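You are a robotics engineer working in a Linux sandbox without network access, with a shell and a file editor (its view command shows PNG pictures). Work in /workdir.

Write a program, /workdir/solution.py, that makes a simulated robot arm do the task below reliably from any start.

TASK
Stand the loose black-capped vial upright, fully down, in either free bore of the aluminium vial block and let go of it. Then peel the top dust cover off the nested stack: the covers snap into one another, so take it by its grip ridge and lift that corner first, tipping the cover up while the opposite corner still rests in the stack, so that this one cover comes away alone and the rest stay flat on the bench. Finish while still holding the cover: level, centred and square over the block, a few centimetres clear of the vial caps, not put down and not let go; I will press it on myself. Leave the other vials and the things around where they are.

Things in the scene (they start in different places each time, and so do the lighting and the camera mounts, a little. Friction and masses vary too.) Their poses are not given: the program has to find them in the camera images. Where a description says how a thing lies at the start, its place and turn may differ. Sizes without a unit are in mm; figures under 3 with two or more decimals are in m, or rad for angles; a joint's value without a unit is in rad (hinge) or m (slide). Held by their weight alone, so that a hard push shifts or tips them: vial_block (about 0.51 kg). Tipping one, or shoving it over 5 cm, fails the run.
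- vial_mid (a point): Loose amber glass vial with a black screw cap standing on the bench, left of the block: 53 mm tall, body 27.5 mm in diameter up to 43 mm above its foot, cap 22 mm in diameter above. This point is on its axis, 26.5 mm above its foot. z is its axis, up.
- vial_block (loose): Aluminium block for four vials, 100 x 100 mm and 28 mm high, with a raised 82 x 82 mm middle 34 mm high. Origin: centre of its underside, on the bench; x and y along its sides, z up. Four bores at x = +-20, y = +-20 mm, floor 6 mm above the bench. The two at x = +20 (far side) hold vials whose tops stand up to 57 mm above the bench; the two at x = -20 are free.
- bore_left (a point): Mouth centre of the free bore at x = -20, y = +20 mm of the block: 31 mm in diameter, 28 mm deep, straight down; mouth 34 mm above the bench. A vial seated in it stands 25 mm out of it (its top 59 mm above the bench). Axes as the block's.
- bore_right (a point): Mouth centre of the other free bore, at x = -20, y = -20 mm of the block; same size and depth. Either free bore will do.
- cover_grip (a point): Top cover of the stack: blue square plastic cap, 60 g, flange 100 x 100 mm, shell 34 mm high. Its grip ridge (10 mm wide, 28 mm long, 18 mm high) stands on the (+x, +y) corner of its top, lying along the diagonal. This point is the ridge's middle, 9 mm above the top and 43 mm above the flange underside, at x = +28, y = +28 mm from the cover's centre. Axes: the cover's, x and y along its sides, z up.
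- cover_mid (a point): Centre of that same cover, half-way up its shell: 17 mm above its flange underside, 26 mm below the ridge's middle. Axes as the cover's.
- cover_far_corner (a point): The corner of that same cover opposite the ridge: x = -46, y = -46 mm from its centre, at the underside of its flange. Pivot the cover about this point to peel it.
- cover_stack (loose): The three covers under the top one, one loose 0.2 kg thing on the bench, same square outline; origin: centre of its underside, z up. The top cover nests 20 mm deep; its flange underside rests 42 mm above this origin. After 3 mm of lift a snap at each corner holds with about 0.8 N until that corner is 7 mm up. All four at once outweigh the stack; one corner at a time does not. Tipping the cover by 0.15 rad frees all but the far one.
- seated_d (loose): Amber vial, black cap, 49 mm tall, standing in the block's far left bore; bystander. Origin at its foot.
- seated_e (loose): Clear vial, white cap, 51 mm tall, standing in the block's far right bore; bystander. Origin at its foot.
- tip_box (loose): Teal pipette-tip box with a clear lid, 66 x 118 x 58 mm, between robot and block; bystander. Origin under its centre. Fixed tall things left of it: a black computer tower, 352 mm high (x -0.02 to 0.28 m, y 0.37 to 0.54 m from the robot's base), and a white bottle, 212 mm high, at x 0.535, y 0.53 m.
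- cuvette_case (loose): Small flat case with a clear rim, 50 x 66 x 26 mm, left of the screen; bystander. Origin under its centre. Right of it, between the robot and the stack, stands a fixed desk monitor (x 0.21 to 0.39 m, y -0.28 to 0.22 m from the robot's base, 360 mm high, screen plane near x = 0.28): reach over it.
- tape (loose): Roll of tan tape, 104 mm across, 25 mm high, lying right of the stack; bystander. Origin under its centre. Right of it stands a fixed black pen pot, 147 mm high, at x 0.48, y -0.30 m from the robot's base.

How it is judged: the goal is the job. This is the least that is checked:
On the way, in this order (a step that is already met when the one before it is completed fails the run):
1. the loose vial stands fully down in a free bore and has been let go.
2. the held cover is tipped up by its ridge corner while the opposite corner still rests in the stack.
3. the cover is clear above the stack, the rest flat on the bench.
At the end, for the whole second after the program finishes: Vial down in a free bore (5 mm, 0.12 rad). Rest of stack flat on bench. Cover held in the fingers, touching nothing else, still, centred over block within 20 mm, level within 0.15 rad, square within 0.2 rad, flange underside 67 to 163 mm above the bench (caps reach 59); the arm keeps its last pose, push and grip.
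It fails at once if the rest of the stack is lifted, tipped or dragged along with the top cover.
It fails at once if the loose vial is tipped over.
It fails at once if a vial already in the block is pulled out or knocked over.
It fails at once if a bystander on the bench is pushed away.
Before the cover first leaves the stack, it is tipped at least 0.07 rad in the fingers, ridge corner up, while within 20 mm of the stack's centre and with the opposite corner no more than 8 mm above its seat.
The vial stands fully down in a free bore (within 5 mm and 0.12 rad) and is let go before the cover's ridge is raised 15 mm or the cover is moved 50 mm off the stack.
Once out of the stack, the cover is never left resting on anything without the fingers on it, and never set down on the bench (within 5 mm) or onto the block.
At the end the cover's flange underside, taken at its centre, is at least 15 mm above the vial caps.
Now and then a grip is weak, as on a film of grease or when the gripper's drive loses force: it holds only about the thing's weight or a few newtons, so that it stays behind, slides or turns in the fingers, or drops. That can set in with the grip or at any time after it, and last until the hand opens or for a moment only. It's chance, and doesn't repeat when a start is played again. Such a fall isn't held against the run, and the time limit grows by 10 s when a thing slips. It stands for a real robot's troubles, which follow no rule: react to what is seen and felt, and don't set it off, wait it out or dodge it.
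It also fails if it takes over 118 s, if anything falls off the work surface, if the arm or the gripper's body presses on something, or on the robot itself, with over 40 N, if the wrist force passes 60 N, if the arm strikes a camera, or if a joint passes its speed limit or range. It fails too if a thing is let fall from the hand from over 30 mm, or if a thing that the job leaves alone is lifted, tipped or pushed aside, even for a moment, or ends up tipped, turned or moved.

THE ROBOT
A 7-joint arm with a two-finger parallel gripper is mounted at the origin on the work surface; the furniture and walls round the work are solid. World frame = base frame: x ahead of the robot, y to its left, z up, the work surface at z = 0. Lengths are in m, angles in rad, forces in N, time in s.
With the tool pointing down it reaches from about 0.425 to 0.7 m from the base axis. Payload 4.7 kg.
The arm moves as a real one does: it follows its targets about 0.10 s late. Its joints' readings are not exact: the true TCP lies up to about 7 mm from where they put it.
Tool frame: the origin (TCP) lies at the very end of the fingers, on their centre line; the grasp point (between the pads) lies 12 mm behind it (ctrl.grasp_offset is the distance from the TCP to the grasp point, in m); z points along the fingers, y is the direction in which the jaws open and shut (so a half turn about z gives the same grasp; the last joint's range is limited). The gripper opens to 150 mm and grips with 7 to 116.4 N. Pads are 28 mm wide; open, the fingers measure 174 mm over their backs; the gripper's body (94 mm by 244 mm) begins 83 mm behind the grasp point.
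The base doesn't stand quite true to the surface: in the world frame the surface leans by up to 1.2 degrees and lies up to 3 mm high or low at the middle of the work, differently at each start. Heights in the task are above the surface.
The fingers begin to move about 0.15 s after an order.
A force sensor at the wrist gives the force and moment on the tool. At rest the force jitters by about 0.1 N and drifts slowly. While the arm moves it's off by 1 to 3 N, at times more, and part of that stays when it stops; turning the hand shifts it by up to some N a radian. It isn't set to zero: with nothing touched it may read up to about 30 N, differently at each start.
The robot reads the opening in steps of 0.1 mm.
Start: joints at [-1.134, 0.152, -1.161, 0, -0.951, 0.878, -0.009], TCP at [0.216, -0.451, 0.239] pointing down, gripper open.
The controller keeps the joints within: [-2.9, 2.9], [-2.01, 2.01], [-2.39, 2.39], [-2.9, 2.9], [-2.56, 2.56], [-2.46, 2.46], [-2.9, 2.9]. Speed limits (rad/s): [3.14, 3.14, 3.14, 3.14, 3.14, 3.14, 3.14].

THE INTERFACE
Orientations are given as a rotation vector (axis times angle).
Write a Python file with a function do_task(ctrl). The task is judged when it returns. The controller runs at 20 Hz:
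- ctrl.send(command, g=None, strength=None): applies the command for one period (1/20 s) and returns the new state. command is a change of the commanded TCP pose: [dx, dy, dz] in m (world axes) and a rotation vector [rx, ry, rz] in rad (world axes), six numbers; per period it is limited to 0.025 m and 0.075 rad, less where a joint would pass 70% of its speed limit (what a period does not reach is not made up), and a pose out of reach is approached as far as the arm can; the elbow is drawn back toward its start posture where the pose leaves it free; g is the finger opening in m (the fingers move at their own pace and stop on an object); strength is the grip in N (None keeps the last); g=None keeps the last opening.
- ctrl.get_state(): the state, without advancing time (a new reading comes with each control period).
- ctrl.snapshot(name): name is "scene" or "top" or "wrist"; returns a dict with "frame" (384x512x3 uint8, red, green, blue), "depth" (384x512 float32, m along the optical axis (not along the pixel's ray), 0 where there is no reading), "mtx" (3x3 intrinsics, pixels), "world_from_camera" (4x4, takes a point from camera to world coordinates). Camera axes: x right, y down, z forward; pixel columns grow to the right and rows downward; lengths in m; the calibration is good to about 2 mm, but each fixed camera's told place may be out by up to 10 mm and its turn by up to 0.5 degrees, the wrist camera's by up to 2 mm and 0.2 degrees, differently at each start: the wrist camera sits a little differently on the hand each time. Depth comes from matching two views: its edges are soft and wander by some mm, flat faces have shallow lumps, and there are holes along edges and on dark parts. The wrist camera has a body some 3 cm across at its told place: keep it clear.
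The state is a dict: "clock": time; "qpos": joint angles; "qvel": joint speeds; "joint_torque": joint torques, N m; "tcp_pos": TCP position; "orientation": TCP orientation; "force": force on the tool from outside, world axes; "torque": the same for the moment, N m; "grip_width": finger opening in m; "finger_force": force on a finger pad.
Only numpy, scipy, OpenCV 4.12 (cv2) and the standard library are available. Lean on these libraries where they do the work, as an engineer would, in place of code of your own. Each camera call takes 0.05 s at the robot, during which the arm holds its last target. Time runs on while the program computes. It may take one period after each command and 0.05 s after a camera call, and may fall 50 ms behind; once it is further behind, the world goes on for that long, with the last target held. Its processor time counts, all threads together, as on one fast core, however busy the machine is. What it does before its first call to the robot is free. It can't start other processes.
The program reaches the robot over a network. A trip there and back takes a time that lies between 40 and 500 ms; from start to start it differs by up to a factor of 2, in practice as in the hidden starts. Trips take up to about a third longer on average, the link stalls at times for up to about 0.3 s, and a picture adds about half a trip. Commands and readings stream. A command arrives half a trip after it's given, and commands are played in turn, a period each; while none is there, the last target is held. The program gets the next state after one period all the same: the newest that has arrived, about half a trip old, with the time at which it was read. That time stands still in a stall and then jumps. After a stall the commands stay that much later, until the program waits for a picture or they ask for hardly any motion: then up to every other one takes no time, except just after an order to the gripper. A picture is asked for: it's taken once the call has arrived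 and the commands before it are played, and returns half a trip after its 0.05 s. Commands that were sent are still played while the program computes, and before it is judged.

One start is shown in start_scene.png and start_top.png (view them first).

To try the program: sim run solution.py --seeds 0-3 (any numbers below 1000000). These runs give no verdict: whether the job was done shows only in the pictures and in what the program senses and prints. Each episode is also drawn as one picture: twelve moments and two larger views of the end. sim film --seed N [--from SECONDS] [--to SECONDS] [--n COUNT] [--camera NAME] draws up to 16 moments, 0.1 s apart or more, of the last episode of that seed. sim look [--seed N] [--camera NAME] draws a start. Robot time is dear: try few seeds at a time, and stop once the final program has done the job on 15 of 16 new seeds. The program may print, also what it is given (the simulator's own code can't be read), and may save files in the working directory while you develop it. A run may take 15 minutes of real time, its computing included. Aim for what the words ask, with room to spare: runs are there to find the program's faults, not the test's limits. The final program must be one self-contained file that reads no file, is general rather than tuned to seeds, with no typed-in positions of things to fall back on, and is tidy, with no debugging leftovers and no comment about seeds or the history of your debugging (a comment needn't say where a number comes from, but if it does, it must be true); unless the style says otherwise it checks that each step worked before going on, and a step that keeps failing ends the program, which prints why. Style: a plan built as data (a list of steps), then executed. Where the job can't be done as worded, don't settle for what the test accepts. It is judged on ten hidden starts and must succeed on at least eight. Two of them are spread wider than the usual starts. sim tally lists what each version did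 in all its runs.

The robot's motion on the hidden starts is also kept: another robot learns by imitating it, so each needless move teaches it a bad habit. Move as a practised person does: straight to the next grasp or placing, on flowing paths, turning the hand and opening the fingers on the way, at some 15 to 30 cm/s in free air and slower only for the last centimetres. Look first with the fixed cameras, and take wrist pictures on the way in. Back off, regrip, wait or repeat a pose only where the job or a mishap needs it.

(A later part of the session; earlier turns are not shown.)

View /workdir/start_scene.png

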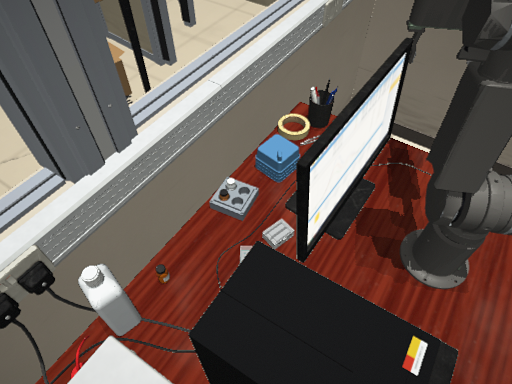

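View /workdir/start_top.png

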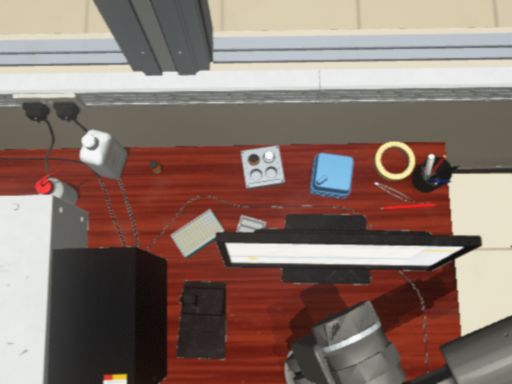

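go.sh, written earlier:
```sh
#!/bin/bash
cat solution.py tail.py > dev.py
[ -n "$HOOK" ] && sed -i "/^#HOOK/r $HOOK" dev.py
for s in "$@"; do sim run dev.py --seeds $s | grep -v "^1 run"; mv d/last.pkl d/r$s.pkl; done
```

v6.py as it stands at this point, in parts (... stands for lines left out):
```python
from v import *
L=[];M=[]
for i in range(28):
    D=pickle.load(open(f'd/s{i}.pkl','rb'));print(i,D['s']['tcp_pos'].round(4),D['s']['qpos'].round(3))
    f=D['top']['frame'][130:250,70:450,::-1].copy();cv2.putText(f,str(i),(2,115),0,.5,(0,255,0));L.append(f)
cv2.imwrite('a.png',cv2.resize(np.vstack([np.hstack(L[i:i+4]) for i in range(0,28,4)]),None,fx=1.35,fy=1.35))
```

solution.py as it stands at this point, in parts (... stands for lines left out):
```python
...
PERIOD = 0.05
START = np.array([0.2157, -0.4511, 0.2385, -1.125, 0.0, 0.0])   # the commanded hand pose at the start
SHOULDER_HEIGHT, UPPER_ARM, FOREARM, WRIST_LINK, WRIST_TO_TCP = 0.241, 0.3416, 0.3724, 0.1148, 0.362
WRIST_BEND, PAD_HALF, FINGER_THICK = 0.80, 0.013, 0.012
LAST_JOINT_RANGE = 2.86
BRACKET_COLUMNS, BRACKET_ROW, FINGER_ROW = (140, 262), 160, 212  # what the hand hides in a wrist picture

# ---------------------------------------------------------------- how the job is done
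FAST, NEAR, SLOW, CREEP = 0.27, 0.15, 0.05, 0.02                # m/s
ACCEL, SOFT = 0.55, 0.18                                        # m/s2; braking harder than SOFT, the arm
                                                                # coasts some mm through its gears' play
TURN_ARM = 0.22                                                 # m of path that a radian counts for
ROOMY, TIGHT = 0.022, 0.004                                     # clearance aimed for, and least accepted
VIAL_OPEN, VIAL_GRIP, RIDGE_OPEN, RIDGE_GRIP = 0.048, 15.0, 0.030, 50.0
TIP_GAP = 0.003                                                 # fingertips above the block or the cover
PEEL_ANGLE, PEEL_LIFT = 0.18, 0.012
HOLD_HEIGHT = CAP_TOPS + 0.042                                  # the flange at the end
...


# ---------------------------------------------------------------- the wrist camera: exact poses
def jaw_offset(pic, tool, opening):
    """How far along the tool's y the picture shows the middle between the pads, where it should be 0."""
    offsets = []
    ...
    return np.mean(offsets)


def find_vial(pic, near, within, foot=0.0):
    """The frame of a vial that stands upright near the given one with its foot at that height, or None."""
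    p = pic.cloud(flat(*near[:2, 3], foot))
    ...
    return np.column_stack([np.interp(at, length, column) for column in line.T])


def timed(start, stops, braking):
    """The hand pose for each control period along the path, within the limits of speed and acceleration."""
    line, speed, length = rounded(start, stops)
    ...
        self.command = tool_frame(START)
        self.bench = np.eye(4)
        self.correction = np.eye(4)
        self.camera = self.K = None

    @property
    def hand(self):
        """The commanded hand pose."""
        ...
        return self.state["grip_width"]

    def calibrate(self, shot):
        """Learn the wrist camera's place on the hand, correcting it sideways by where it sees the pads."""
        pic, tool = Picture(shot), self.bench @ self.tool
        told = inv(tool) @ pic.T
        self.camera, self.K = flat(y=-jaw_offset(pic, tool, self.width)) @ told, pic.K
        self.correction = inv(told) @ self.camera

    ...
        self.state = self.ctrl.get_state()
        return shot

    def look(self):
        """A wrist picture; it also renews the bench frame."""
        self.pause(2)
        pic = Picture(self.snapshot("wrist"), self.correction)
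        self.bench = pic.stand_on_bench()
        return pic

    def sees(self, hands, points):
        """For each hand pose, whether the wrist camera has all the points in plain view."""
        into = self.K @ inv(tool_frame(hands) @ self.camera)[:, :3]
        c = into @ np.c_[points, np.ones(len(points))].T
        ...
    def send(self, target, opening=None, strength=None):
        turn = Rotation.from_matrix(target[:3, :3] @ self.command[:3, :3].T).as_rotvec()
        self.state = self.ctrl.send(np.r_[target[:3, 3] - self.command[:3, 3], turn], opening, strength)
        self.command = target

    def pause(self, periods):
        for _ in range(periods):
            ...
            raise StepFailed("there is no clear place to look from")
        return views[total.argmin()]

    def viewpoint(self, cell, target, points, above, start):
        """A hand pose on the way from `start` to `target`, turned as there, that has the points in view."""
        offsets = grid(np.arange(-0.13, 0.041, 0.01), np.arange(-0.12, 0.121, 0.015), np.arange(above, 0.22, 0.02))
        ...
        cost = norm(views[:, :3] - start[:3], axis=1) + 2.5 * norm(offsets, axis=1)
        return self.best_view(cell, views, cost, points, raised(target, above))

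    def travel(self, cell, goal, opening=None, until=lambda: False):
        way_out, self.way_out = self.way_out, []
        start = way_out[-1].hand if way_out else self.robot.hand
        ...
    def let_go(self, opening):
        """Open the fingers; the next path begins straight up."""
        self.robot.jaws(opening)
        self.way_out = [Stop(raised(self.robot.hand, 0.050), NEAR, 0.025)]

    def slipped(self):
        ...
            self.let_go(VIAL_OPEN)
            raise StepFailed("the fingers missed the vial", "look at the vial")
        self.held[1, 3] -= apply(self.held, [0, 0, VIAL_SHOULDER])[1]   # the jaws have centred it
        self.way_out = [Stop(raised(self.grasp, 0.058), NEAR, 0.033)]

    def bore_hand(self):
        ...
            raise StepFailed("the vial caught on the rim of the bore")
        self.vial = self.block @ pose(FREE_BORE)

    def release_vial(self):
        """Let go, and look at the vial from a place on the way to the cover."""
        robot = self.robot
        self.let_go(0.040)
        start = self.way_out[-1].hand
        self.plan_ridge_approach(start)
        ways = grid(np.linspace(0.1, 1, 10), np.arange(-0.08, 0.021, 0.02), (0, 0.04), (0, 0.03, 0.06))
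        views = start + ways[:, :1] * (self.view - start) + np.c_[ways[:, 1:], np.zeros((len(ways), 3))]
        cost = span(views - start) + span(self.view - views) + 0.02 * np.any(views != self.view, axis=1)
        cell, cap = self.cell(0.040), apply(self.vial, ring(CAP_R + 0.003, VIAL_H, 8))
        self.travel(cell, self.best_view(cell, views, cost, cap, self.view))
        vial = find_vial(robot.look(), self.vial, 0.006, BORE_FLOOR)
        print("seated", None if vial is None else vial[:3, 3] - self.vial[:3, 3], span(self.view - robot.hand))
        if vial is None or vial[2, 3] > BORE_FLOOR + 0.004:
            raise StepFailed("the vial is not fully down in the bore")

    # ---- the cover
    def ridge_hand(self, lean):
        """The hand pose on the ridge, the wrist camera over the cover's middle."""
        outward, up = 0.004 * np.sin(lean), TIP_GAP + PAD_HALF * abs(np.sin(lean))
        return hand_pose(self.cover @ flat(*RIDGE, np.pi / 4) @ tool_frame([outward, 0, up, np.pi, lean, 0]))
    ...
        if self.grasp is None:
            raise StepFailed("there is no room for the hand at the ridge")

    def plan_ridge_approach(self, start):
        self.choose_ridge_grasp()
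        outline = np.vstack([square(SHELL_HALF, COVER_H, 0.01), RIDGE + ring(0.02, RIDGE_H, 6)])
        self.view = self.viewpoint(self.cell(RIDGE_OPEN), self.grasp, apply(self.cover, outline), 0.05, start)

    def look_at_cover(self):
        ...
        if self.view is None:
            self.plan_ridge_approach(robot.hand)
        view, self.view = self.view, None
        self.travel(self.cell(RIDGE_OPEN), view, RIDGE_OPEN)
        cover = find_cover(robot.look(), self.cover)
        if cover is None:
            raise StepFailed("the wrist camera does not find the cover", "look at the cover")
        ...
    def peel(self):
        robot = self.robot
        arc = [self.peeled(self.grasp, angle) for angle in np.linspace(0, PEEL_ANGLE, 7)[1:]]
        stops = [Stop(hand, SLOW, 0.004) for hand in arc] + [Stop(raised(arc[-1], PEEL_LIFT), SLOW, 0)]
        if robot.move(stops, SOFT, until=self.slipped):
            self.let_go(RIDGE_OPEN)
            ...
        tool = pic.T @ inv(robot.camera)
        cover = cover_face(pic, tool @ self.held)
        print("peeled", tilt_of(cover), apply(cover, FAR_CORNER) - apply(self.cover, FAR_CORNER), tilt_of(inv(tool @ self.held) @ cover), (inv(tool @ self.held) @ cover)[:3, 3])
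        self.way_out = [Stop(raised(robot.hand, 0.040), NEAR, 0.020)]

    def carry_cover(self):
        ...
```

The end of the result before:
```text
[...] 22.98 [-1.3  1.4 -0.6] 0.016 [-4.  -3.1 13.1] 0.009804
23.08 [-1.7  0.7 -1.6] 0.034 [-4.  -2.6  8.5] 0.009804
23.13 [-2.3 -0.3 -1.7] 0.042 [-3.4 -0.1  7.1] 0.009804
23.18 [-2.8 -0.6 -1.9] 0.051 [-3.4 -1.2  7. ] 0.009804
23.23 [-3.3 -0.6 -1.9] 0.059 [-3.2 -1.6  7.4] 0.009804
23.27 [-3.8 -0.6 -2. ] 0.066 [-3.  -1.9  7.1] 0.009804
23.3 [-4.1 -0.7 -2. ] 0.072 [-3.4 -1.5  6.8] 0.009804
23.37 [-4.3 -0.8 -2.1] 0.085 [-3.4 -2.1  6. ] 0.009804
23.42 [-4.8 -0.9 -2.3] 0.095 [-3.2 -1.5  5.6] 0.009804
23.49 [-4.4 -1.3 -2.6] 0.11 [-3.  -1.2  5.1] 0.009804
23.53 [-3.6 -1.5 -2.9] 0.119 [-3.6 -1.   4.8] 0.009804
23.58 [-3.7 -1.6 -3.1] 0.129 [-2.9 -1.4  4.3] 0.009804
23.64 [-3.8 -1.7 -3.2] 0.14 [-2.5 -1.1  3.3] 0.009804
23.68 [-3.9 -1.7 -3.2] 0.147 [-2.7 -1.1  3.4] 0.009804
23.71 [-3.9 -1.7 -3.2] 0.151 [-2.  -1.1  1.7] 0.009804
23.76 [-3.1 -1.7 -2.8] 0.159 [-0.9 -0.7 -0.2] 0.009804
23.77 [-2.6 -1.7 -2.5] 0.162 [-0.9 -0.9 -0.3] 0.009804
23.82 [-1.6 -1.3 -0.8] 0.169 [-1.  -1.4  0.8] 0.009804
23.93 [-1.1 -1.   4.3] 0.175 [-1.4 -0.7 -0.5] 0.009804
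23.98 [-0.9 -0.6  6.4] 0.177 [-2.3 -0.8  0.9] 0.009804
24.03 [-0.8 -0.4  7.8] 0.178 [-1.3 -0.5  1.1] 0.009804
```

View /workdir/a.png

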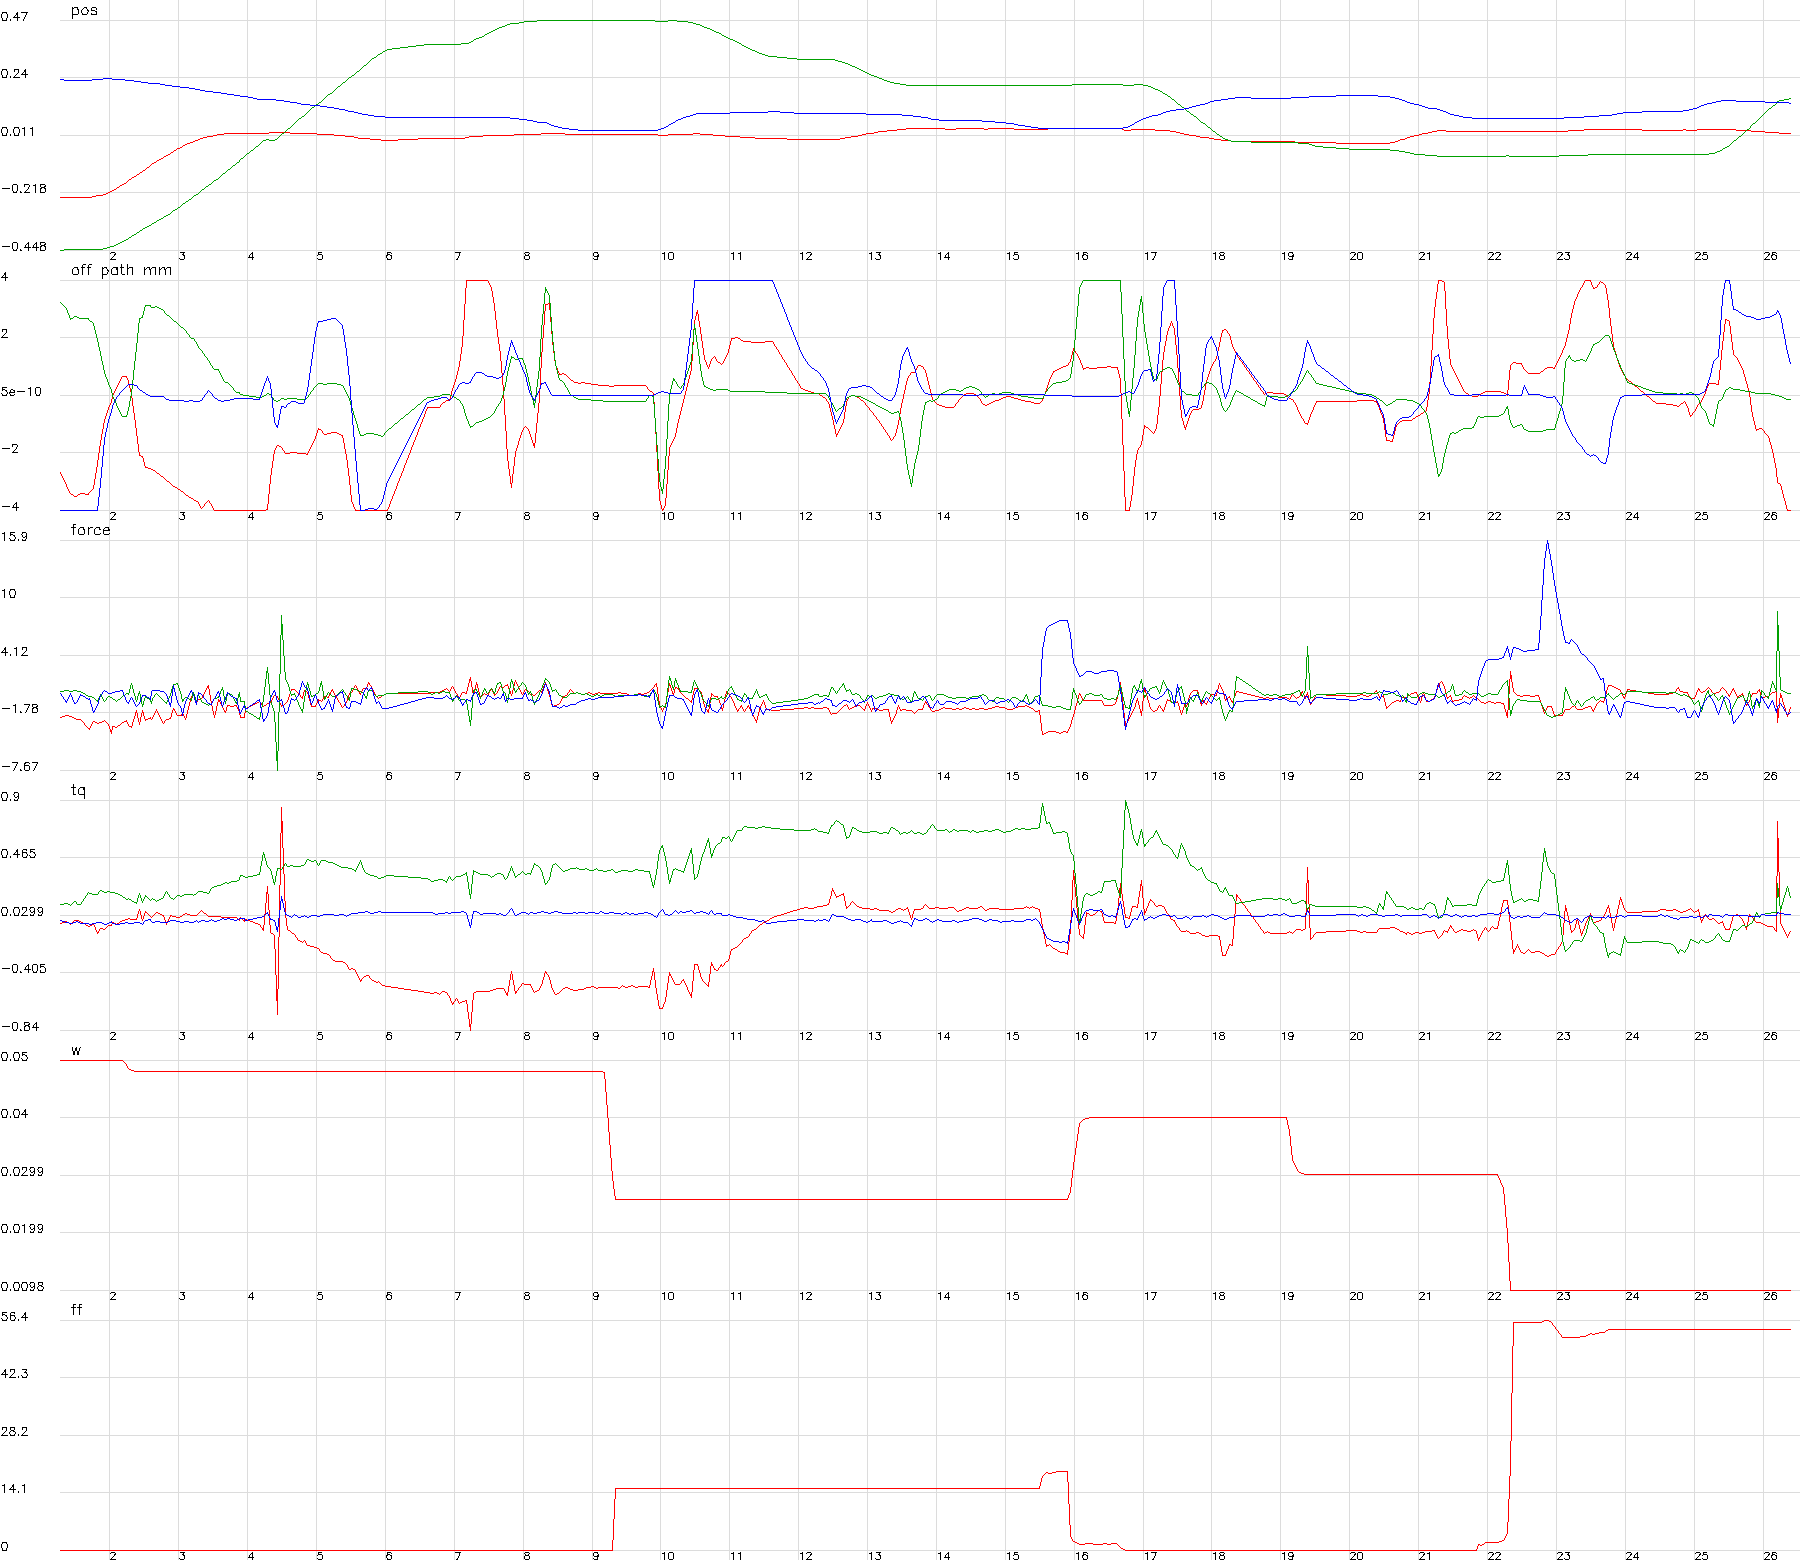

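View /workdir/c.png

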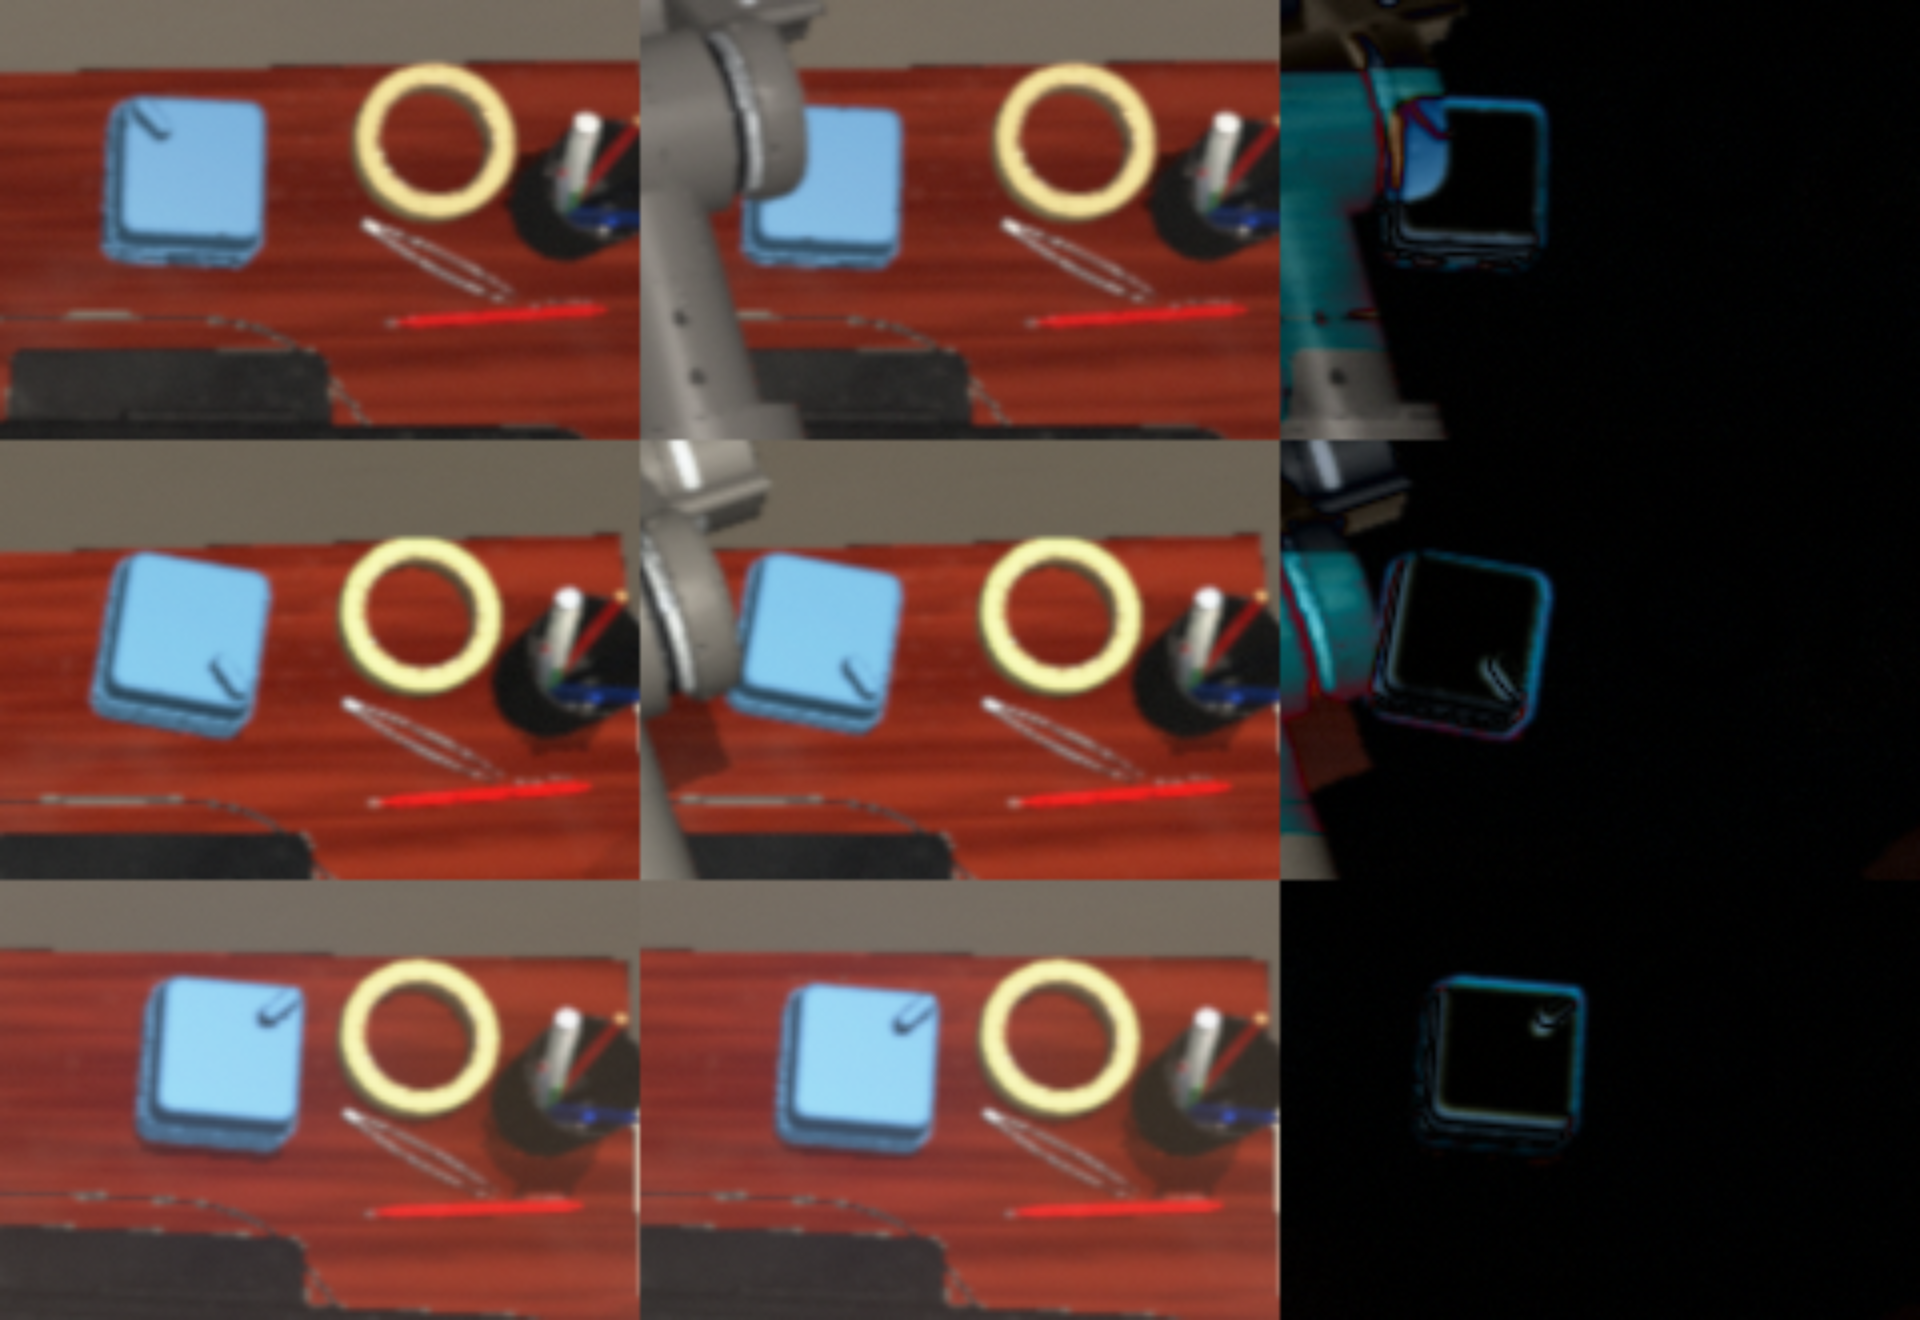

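```bash
cd /workdir; python3 - <<'E'
s=open('solution.py').read()
def rep(a,b):
    global s
    assert s.count(a)==1,a
    s=s.replace(a,b)
def between(a,b,new):
    global s
    i=s.index(a);j=s.index(b,i);s=s[:i]+new+s[j:]
rep("0.80, 0.013, 0.012\n","0.80, 0.014, 0.012\nPAD_END = -0.0012                                               # the visible end of a pad, along the tool's z\n")
rep("TIP_GAP = 0.003 ","TIP_GAP = 0.004 ")
rep("0.27, 0.15, 0.05, 0.02 ","0.27, 0.15, 0.05, 0.025")
between("def jaw_offset","def find_vial",'''def camera_shift(pic, tool, opening):
    """How far the wrist camera must be moved in the tool frame for the pads to be where it shows them."""
    wider = []
    for side in (1, -1):
        tip = grid(np.linspace(-0.007, 0.007, 25), [side * opening / 2], [PAD_END])
        uv = pic.pixels(apply(tool, tip))
        inward = pic.pixels(apply(tool, tip - [0, side * 0.001, 0])) - uv
        per_mm = norm(inward, axis=1)
        off = find_edges(pic, uv, inward / per_mm[:, None], 7) / per_mm
        if np.isfinite(off).sum() < 8:
            return np.zeros(3)
        wider.append(-0.001 * np.nanmedian(off))
    camera = inv(tool) @ pic.T
    growth, distance = sum(wider) / opening, inv(camera)[2, 3] / camera[2, 2]
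    return np.clip([0, (wider[1] - wider[0]) / 2 - growth * camera[1, 3], growth * distance], -0.003, 0.003)


''')
rep("correcting it sideways by where","correcting it by where")
rep("flat(y=-jaw_offset(pic, tool, self.width)) @ told","pose(camera_shift(pic, tool, self.width)) @ told")
rep('''def timed(start, stops, braking):''','''def lift(hand, height):
    """The stops of a start straight up, slow at first, that bends away in its upper half."""
    return [Stop(raised(hand, 0.005), SLOW, 0.002), Stop(raised(hand, height), NEAR, height / 2)]


def timed(start, stops, braking):''')
rep("[Stop(raised(self.robot.hand, 0.050), NEAR, 0.025)]","lift(self.robot.hand, 0.050)")
rep("[Stop(raised(self.grasp, 0.058), NEAR, 0.033)]","lift(self.grasp, 0.055)")
rep('''        self.camera = self.K = None
''','''        self.camera = self.K = None
        self.picture = None                         # the last wrist picture, until the arm is commanded again
''')
between("    def look(self)","    def sees",'''    def look(self):
        """A wrist picture; it also renews the bench frame."""
        if self.picture is None:
            self.pause(2)
            self.picture = Picture(self.snapshot("wrist"), self.correction)
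            self.bench = self.picture.stand_on_bench()
        return self.picture

''')
rep("        self.command = target\n","        self.command, self.picture = target, None\n")
between("    def viewpoint(self","    def travel",'''    def viewpoint(self, cell, target, points, above, start, welcome=None):
        """A hand pose on the way from `start` to `target`, turned as there, that has the points in view.

        One that also shows the `welcome` points is worth a somewhat longer way.
        """
        offsets = grid(np.arange(-0.13, 0.041, 0.01), np.arange(-0.12, 0.121, 0.015), np.arange(above, 0.22, 0.02))
        views = target + np.c_[apply(flat(yaw=target[3]), offsets), np.zeros_like(offsets)]
        cost = norm(views[:, :3] - start[:3], axis=1) + 2.5 * norm(offsets, axis=1)
        if welcome is not None:
            cost += 0.08 * ~self.robot.sees(views, welcome)
        return self.best_view(cell, views, cost, points, raised(target, above))

''')
between("    def release_vial","    # ---- the cover",'''    def release_vial(self):
        """Let go, and look at the vial from the viewpoint for the cover or from a place on the way there."""
        robot = self.robot
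        self.let_go(0.040)
        start, cell = self.way_out[-1].hand, self.cell(0.040)
        cap = apply(self.vial, ring(CAP_R + 0.003, VIAL_H, 8))
        self.plan_ridge_approach(start, welcome=cap)
        view = self.view
        if not robot.sees([view], cap)[0]:
            ways = grid(np.linspace(0.1, 0.9, 9), np.arange(-0.08, 0.021, 0.02), (0, 0.04), (0, 0.03, 0.06))
            views = start + ways[:, :1] * (view - start) + np.c_[ways[:, 1:], np.zeros((len(ways), 3))]
            view = self.best_view(cell, views, span(views - start) + span(view - views), cap, view)
        self.travel(cell, view)
        vial = find_vial(robot.look(), self.vial, 0.008, BORE_FLOOR)
        print("seated", None if vial is None else vial[:3, 3] - self.vial[:3, 3], span(self.view - robot.hand))
        if vial is None or vial[2, 3] > BORE_FLOOR + 0.004:
            raise StepFailed("the vial is not fully down in the bore", "search for the vial")

''')
rep("def plan_ridge_approach(self, start):","def plan_ridge_approach(self, start, welcome=None):")
rep("apply(self.cover, outline), 0.05, start)","apply(self.cover, outline), 0.05, start, welcome)")
rep('''        self.travel(self.cell(RIDGE_OPEN), view, RIDGE_OPEN)
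''','''        if self.way_out or span(view - robot.hand) > 0.008:
            self.travel(self.cell(RIDGE_OPEN), view, RIDGE_OPEN)
''')
rep("Stop(hand, SLOW, 0.004) for hand in arc","Stop(hand, CREEP, 0.004) for hand in arc")
rep("self.way_out = [Stop(raised(robot.hand, 0.040), NEAR, 0.020)]","self.way_out = lift(robot.hand, 0.042)")
open('solution.py','w').write(s)
E
cat > t7.py <<'E'
from solution import *
import pickle
o=[]
for i in range(28):
    D=pickle.load(open(f'd/s{i}.pkl','rb'));s=D['s'];T=pose(s['tcp_pos'],s['orientation']);w=Picture(D['wrist']);a=camera_shift(w,T,s['grip_width'])
    w.T=T@pose(a)@inv(T)@w.T;o.append(np.r_[a[1:],camera_shift(w,T,s['grip_width'])[1:]]*1e3)
o=np.array(o);print(o[:8].round(2),o.mean(0).round(2),o.std(0).round(2))
E
python3 t7.py; ./go.sh 4 9 17 20 23 19; python3 chk.py 4 9 17 20 23 19
```

```text
[[-0.33  0.67 -0.02 -0.16]
 [-1.77 -0.27 -0.02  0.02]
 [-0.14 -1.2  -0.04 -0.02]
 [-0.76  0.42  0.01 -0.01]
 [-0.48 -1.64 -0.01  0.16]
 [-0.07 -1.27  0.02  0.1 ]
 [-0.08  1.33 -0.01 -0.16]
 [-1.13  0.2  -0.02 -0.09]] [-0.69  0.1  -0.   -0.03] [0.84 1.03 0.02 0.12]
seed 4: ran (30.47 s, 0.28 s of it while the program computed)
  peaks (forces smoothed over 0.04 s; joint_speed as a share of its limit): {'wrist_N': 16.0, 'joint_speed': 0.47}
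  printed:
    vial [0.4631 0.4656 0.    ] [0.4632 0.4635 0.    ] 0.9875 [ 0.4632  0.4635  0.0368  1.05   -0.35    0.    ]
    block [0.499  0.1865 0.    ] [0.4968 0.1885 0.    ] 1.0 0.024252
    seated [ 0.0007  0.0017 -0.0003] 0.06604671908212326
    cover [ 0.505  -0.0509  0.0423] [ 0.498  -0.0517  0.042 ] 2.9321534869627577 2.9297455314233387 [ 0.4649 -0.0731  0.0807  0.5736 -0.05   -0.    ]
    peeled 0.17799030590066717 [0.0001 0.0007 0.0103] 0.0013404638602753244 [-0.      0.      0.0008]
    held 0.00200875153451453 [-0.0018 -0.0005  0.1032] -3.136368718828506 0.7125
    Done: the vial is in the block and the cover is held over it.
    1.1 6.5 9.4 11.5 12.0 15.4 18.5 19.8 22.6 25.5 27.4 27.9
seed 4 drawn, picture: /workdir/pics/film_34_4.png
seed 9: ran (28.82 s, 0.39 s of it while the program computed)
  peaks (forces smoothed over 0.04 s; joint_speed as a share of its limit): {'wrist_N': 5.7, 'joint_speed': 0.17}
  printed:
    vial [0.4857 0.4525 0.    ] [0.5034 0.453  0.    ] 1.0 [ 0.5034  0.453   0.0375  1.2    -0.4     0.    ]
    'grasp the vial': the fingers missed the vial; going on from 'look at the vial'.
    vial [0.4856 0.4526 0.    ] [0.4857 0.4525 0.    ] 0.99375 [ 0.4857  0.4525  0.0368  1.35   -0.35    0.    ]
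    'grasp the vial': the fingers missed the vial; going on from 'look at the vial'.
    vial [0.4855 0.4525 0.    ] [0.4856 0.4526 0.    ] 1.0 [ 0.4856  0.4526  0.0368  1.35   -0.35    0.    ]
    'grasp the vial': the fingers missed the vial; going on from 'look at the vial'.
    vial [0.4854 0.4525 0.    ] [0.4855 0.4525 0.    ] 1.0 [ 0.4855  0.4525  0.0368  1.35   -0.35    0.    ]
    Stopped at 'grasp the vial': the fingers missed the vial.
    1.0 6.3 9.8 11.8 15.2 17.3 20.7 22.7 26.3
seed 9 drawn, picture: /workdir/pics/film_35_9.png
seed 17: ran (32.5 s, 0.23 s of it while the program computed)
  peaks (forces smoothed over 0.04 s; joint_speed as a share of its limit): {'wrist_N': 8.81, 'joint_speed': 0.37}
  printed:
    vial [0.3854 0.4466 0.    ] [0.3816 0.4497 0.    ] 0.8875 [ 0.3816  0.4497  0.0341 -0.3     0.15    0.    ]
    block [0.5053 0.1396 0.    ] [0.5041 0.1389 0.    ] 1.0 0.025412999999999998
    seated [ 0.0015 -0.0004 -0.0005] 0.33647194467460717
    cover [0.4941 0.0111 0.042 ] [0.4904 0.0085 0.042 ] -1.663838647343036 -1.6691288950290828 [ 0.5164 -0.0232  0.0848  2.2579  0.35    0.    ]
    peeled 0.18013259984991042 [-0.0009 -0.001   0.0115] 0.002796813539348229 [-0.      0.0001 -0.0002]
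    held 0.003673754005078218 [-0.0022 -0.001   0.1012] -1.5712295643905358 0.525
    Done: the vial is in the block and the cover is held over it.
    1.4 6.7 9.9 11.9 12.6 15.9 19.0 21.6 24.2 27.3 29.0 29.6
seed 17 drawn, picture: /workdir/pics/film_36_17.png
seed 20: ran (31.89 s, 0.29 s of it while the program computed)
  peaks (forces smoothed over 0.04 s; joint_speed as a share of its limit): {'wrist_N': 11.11, 'joint_speed': 0.41}
  printed:
    vial [0.3953 0.4345 0.    ] [0.3965 0.4208 0.    ] 1.0 [ 0.3965  0.4208  0.032  -0.     -0.      0.    ]
    block [0.4959 0.1809 0.    ] [0.4986 0.1817 0.    ] 1.0 0.025671
    seated [ 0.0008 -0.0002 -0.0003] 0.32378038963276595
    cover [0.4906 0.0424 0.0422] [0.488 0.043 0.042] -1.7198170697317137 -1.7177760830878248 [0.5119 0.0108 0.0821 2.2092 0.15   0.    ]
    peeled 0.1785849111160909 [-0.0013 -0.0009  0.0106] 0.0004853440211398536 [ 0.     -0.      0.0002]
    held 0.002568146908313271 [-0.0008  0.0018  0.1012] -1.5717420606213584 0.56875
    Done: the vial is in the block and the cover is held over it.
    1.4 6.2 9.5 11.3 11.8 15.2 18.2 20.8 23.4 26.6 28.2 28.8
seed 20 drawn, picture: /workdir/pics/film_37_20.png
seed 23: ran (27.67 s, 0.26 s of it while the program computed)
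  peaks (forces smoothed over 0.04 s; joint_speed as a share of its limit): {'wrist_N': 5.43, 'joint_speed': 0.18}
  printed:
    vial [0.5432 0.4193 0.    ] [0.55   0.4083 0.    ] 1.0 [ 0.55    0.4083  0.0368  0.6    -0.35    0.    ]
    'grasp the vial': the fingers missed the vial; going on from 'look at the vial'.
    vial [0.547 0.422 0.   ] [0.5432 0.4193 0.    ] 1.0 [ 0.5432  0.4193  0.0355  0.75   -0.25    0.    ]
    'grasp the vial': the fingers missed the vial; going on from 'look at the vial'.
    vial [0.5468 0.4219 0.    ] [0.547 0.422 0.   ] 0.875 [ 0.547   0.422   0.0368  0.75   -0.35    0.    ]
    'grasp the vial': the fingers missed the vial; going on from 'look at the vial'.
    vial [0.5468 0.4217 0.    ] [0.5468 0.4219 0.    ] 0.8625 [ 0.5468  0.4219  0.0368  0.75   -0.35    0.    ]
    Stopped at 'grasp the vial': the fingers missed the vial.
    0.9 5.8 9.4 11.4 14.7 16.6 19.9 21.8 25.1
seed 23 drawn, picture: /workdir/pics/film_38_23.png
seed 19: ran (30.9 s, 0.36 s of it while the program computed)
  peaks (forces smoothed over 0.04 s; joint_speed as a share of its limit): {'wrist_N': 12.48, 'joint_speed': 0.36}
  printed:
    vial [0.3743 0.248  0.    ] [0.386  0.2548 0.    ] 1.0 [0.386  0.2548 0.0327 0.3    0.05   0.    ]
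    block [0.5007 0.2111 0.    ] [0.5029 0.2137 0.    ] 1.0 0.025412999999999998
    seated [-0.0007 -0.0008 -0.0006] 0.47348382645213866
    cover [ 0.4964 -0.0753  0.042 ] [ 0.4948 -0.0766  0.042 ] 0.06880354558442593 0.07881868278117107 [ 0.5213 -0.0456  0.0841 -2.2774  0.3     0.    ]
    peeled 0.1803805866768457 [-0.001   0.001   0.0102] 0.0028101065551000555 [0.0001 0.     0.0011]
    held 0.011681841018445159 [-0.0018  0.0005  0.107 ] 0.03781723739927586 0.6375
    Done: the vial is in the block and the cover is held over it.
    1.1 5.6 8.5 10.0 10.5 14.2 16.9 19.9 22.6 25.6 27.8 28.3
seed 19 drawn, picture: /workdir/pics/film_39_19.png
4: stack moved [1.8 2.1] -0.012 (top 0.72) block moved [-0.4  0.4] 0.004 (scene 0.65) 
   least room 20 mm in grasp the vial; q7 max 1.10
   mouth err [0.4 0.2] force in bore [0.4 0.5 0.9] end [-0.1 -0.2 -0.2] z 1.5 hover periods 12
   grasp the vial [ 0.3 -0.2  0.1]   grasp the ridge [-0.1 -0.4  0. ]  peel force [-2.8 -2.3 -1.7] [ 1.1  0.5 14. ]
Traceback (most recent call last):
  File "/workdir/chk.py", line 15, in <module>
    F=rough_cover(a,*lane_heights(a)) if name=='stack' else fit_outline(a,I['look at the block']['block'],shape0,(8,5,3,2))[0]
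                                                                          ~^^^^^^^^^^^^^^^^^^^^^
KeyError: 'look at the block'
```

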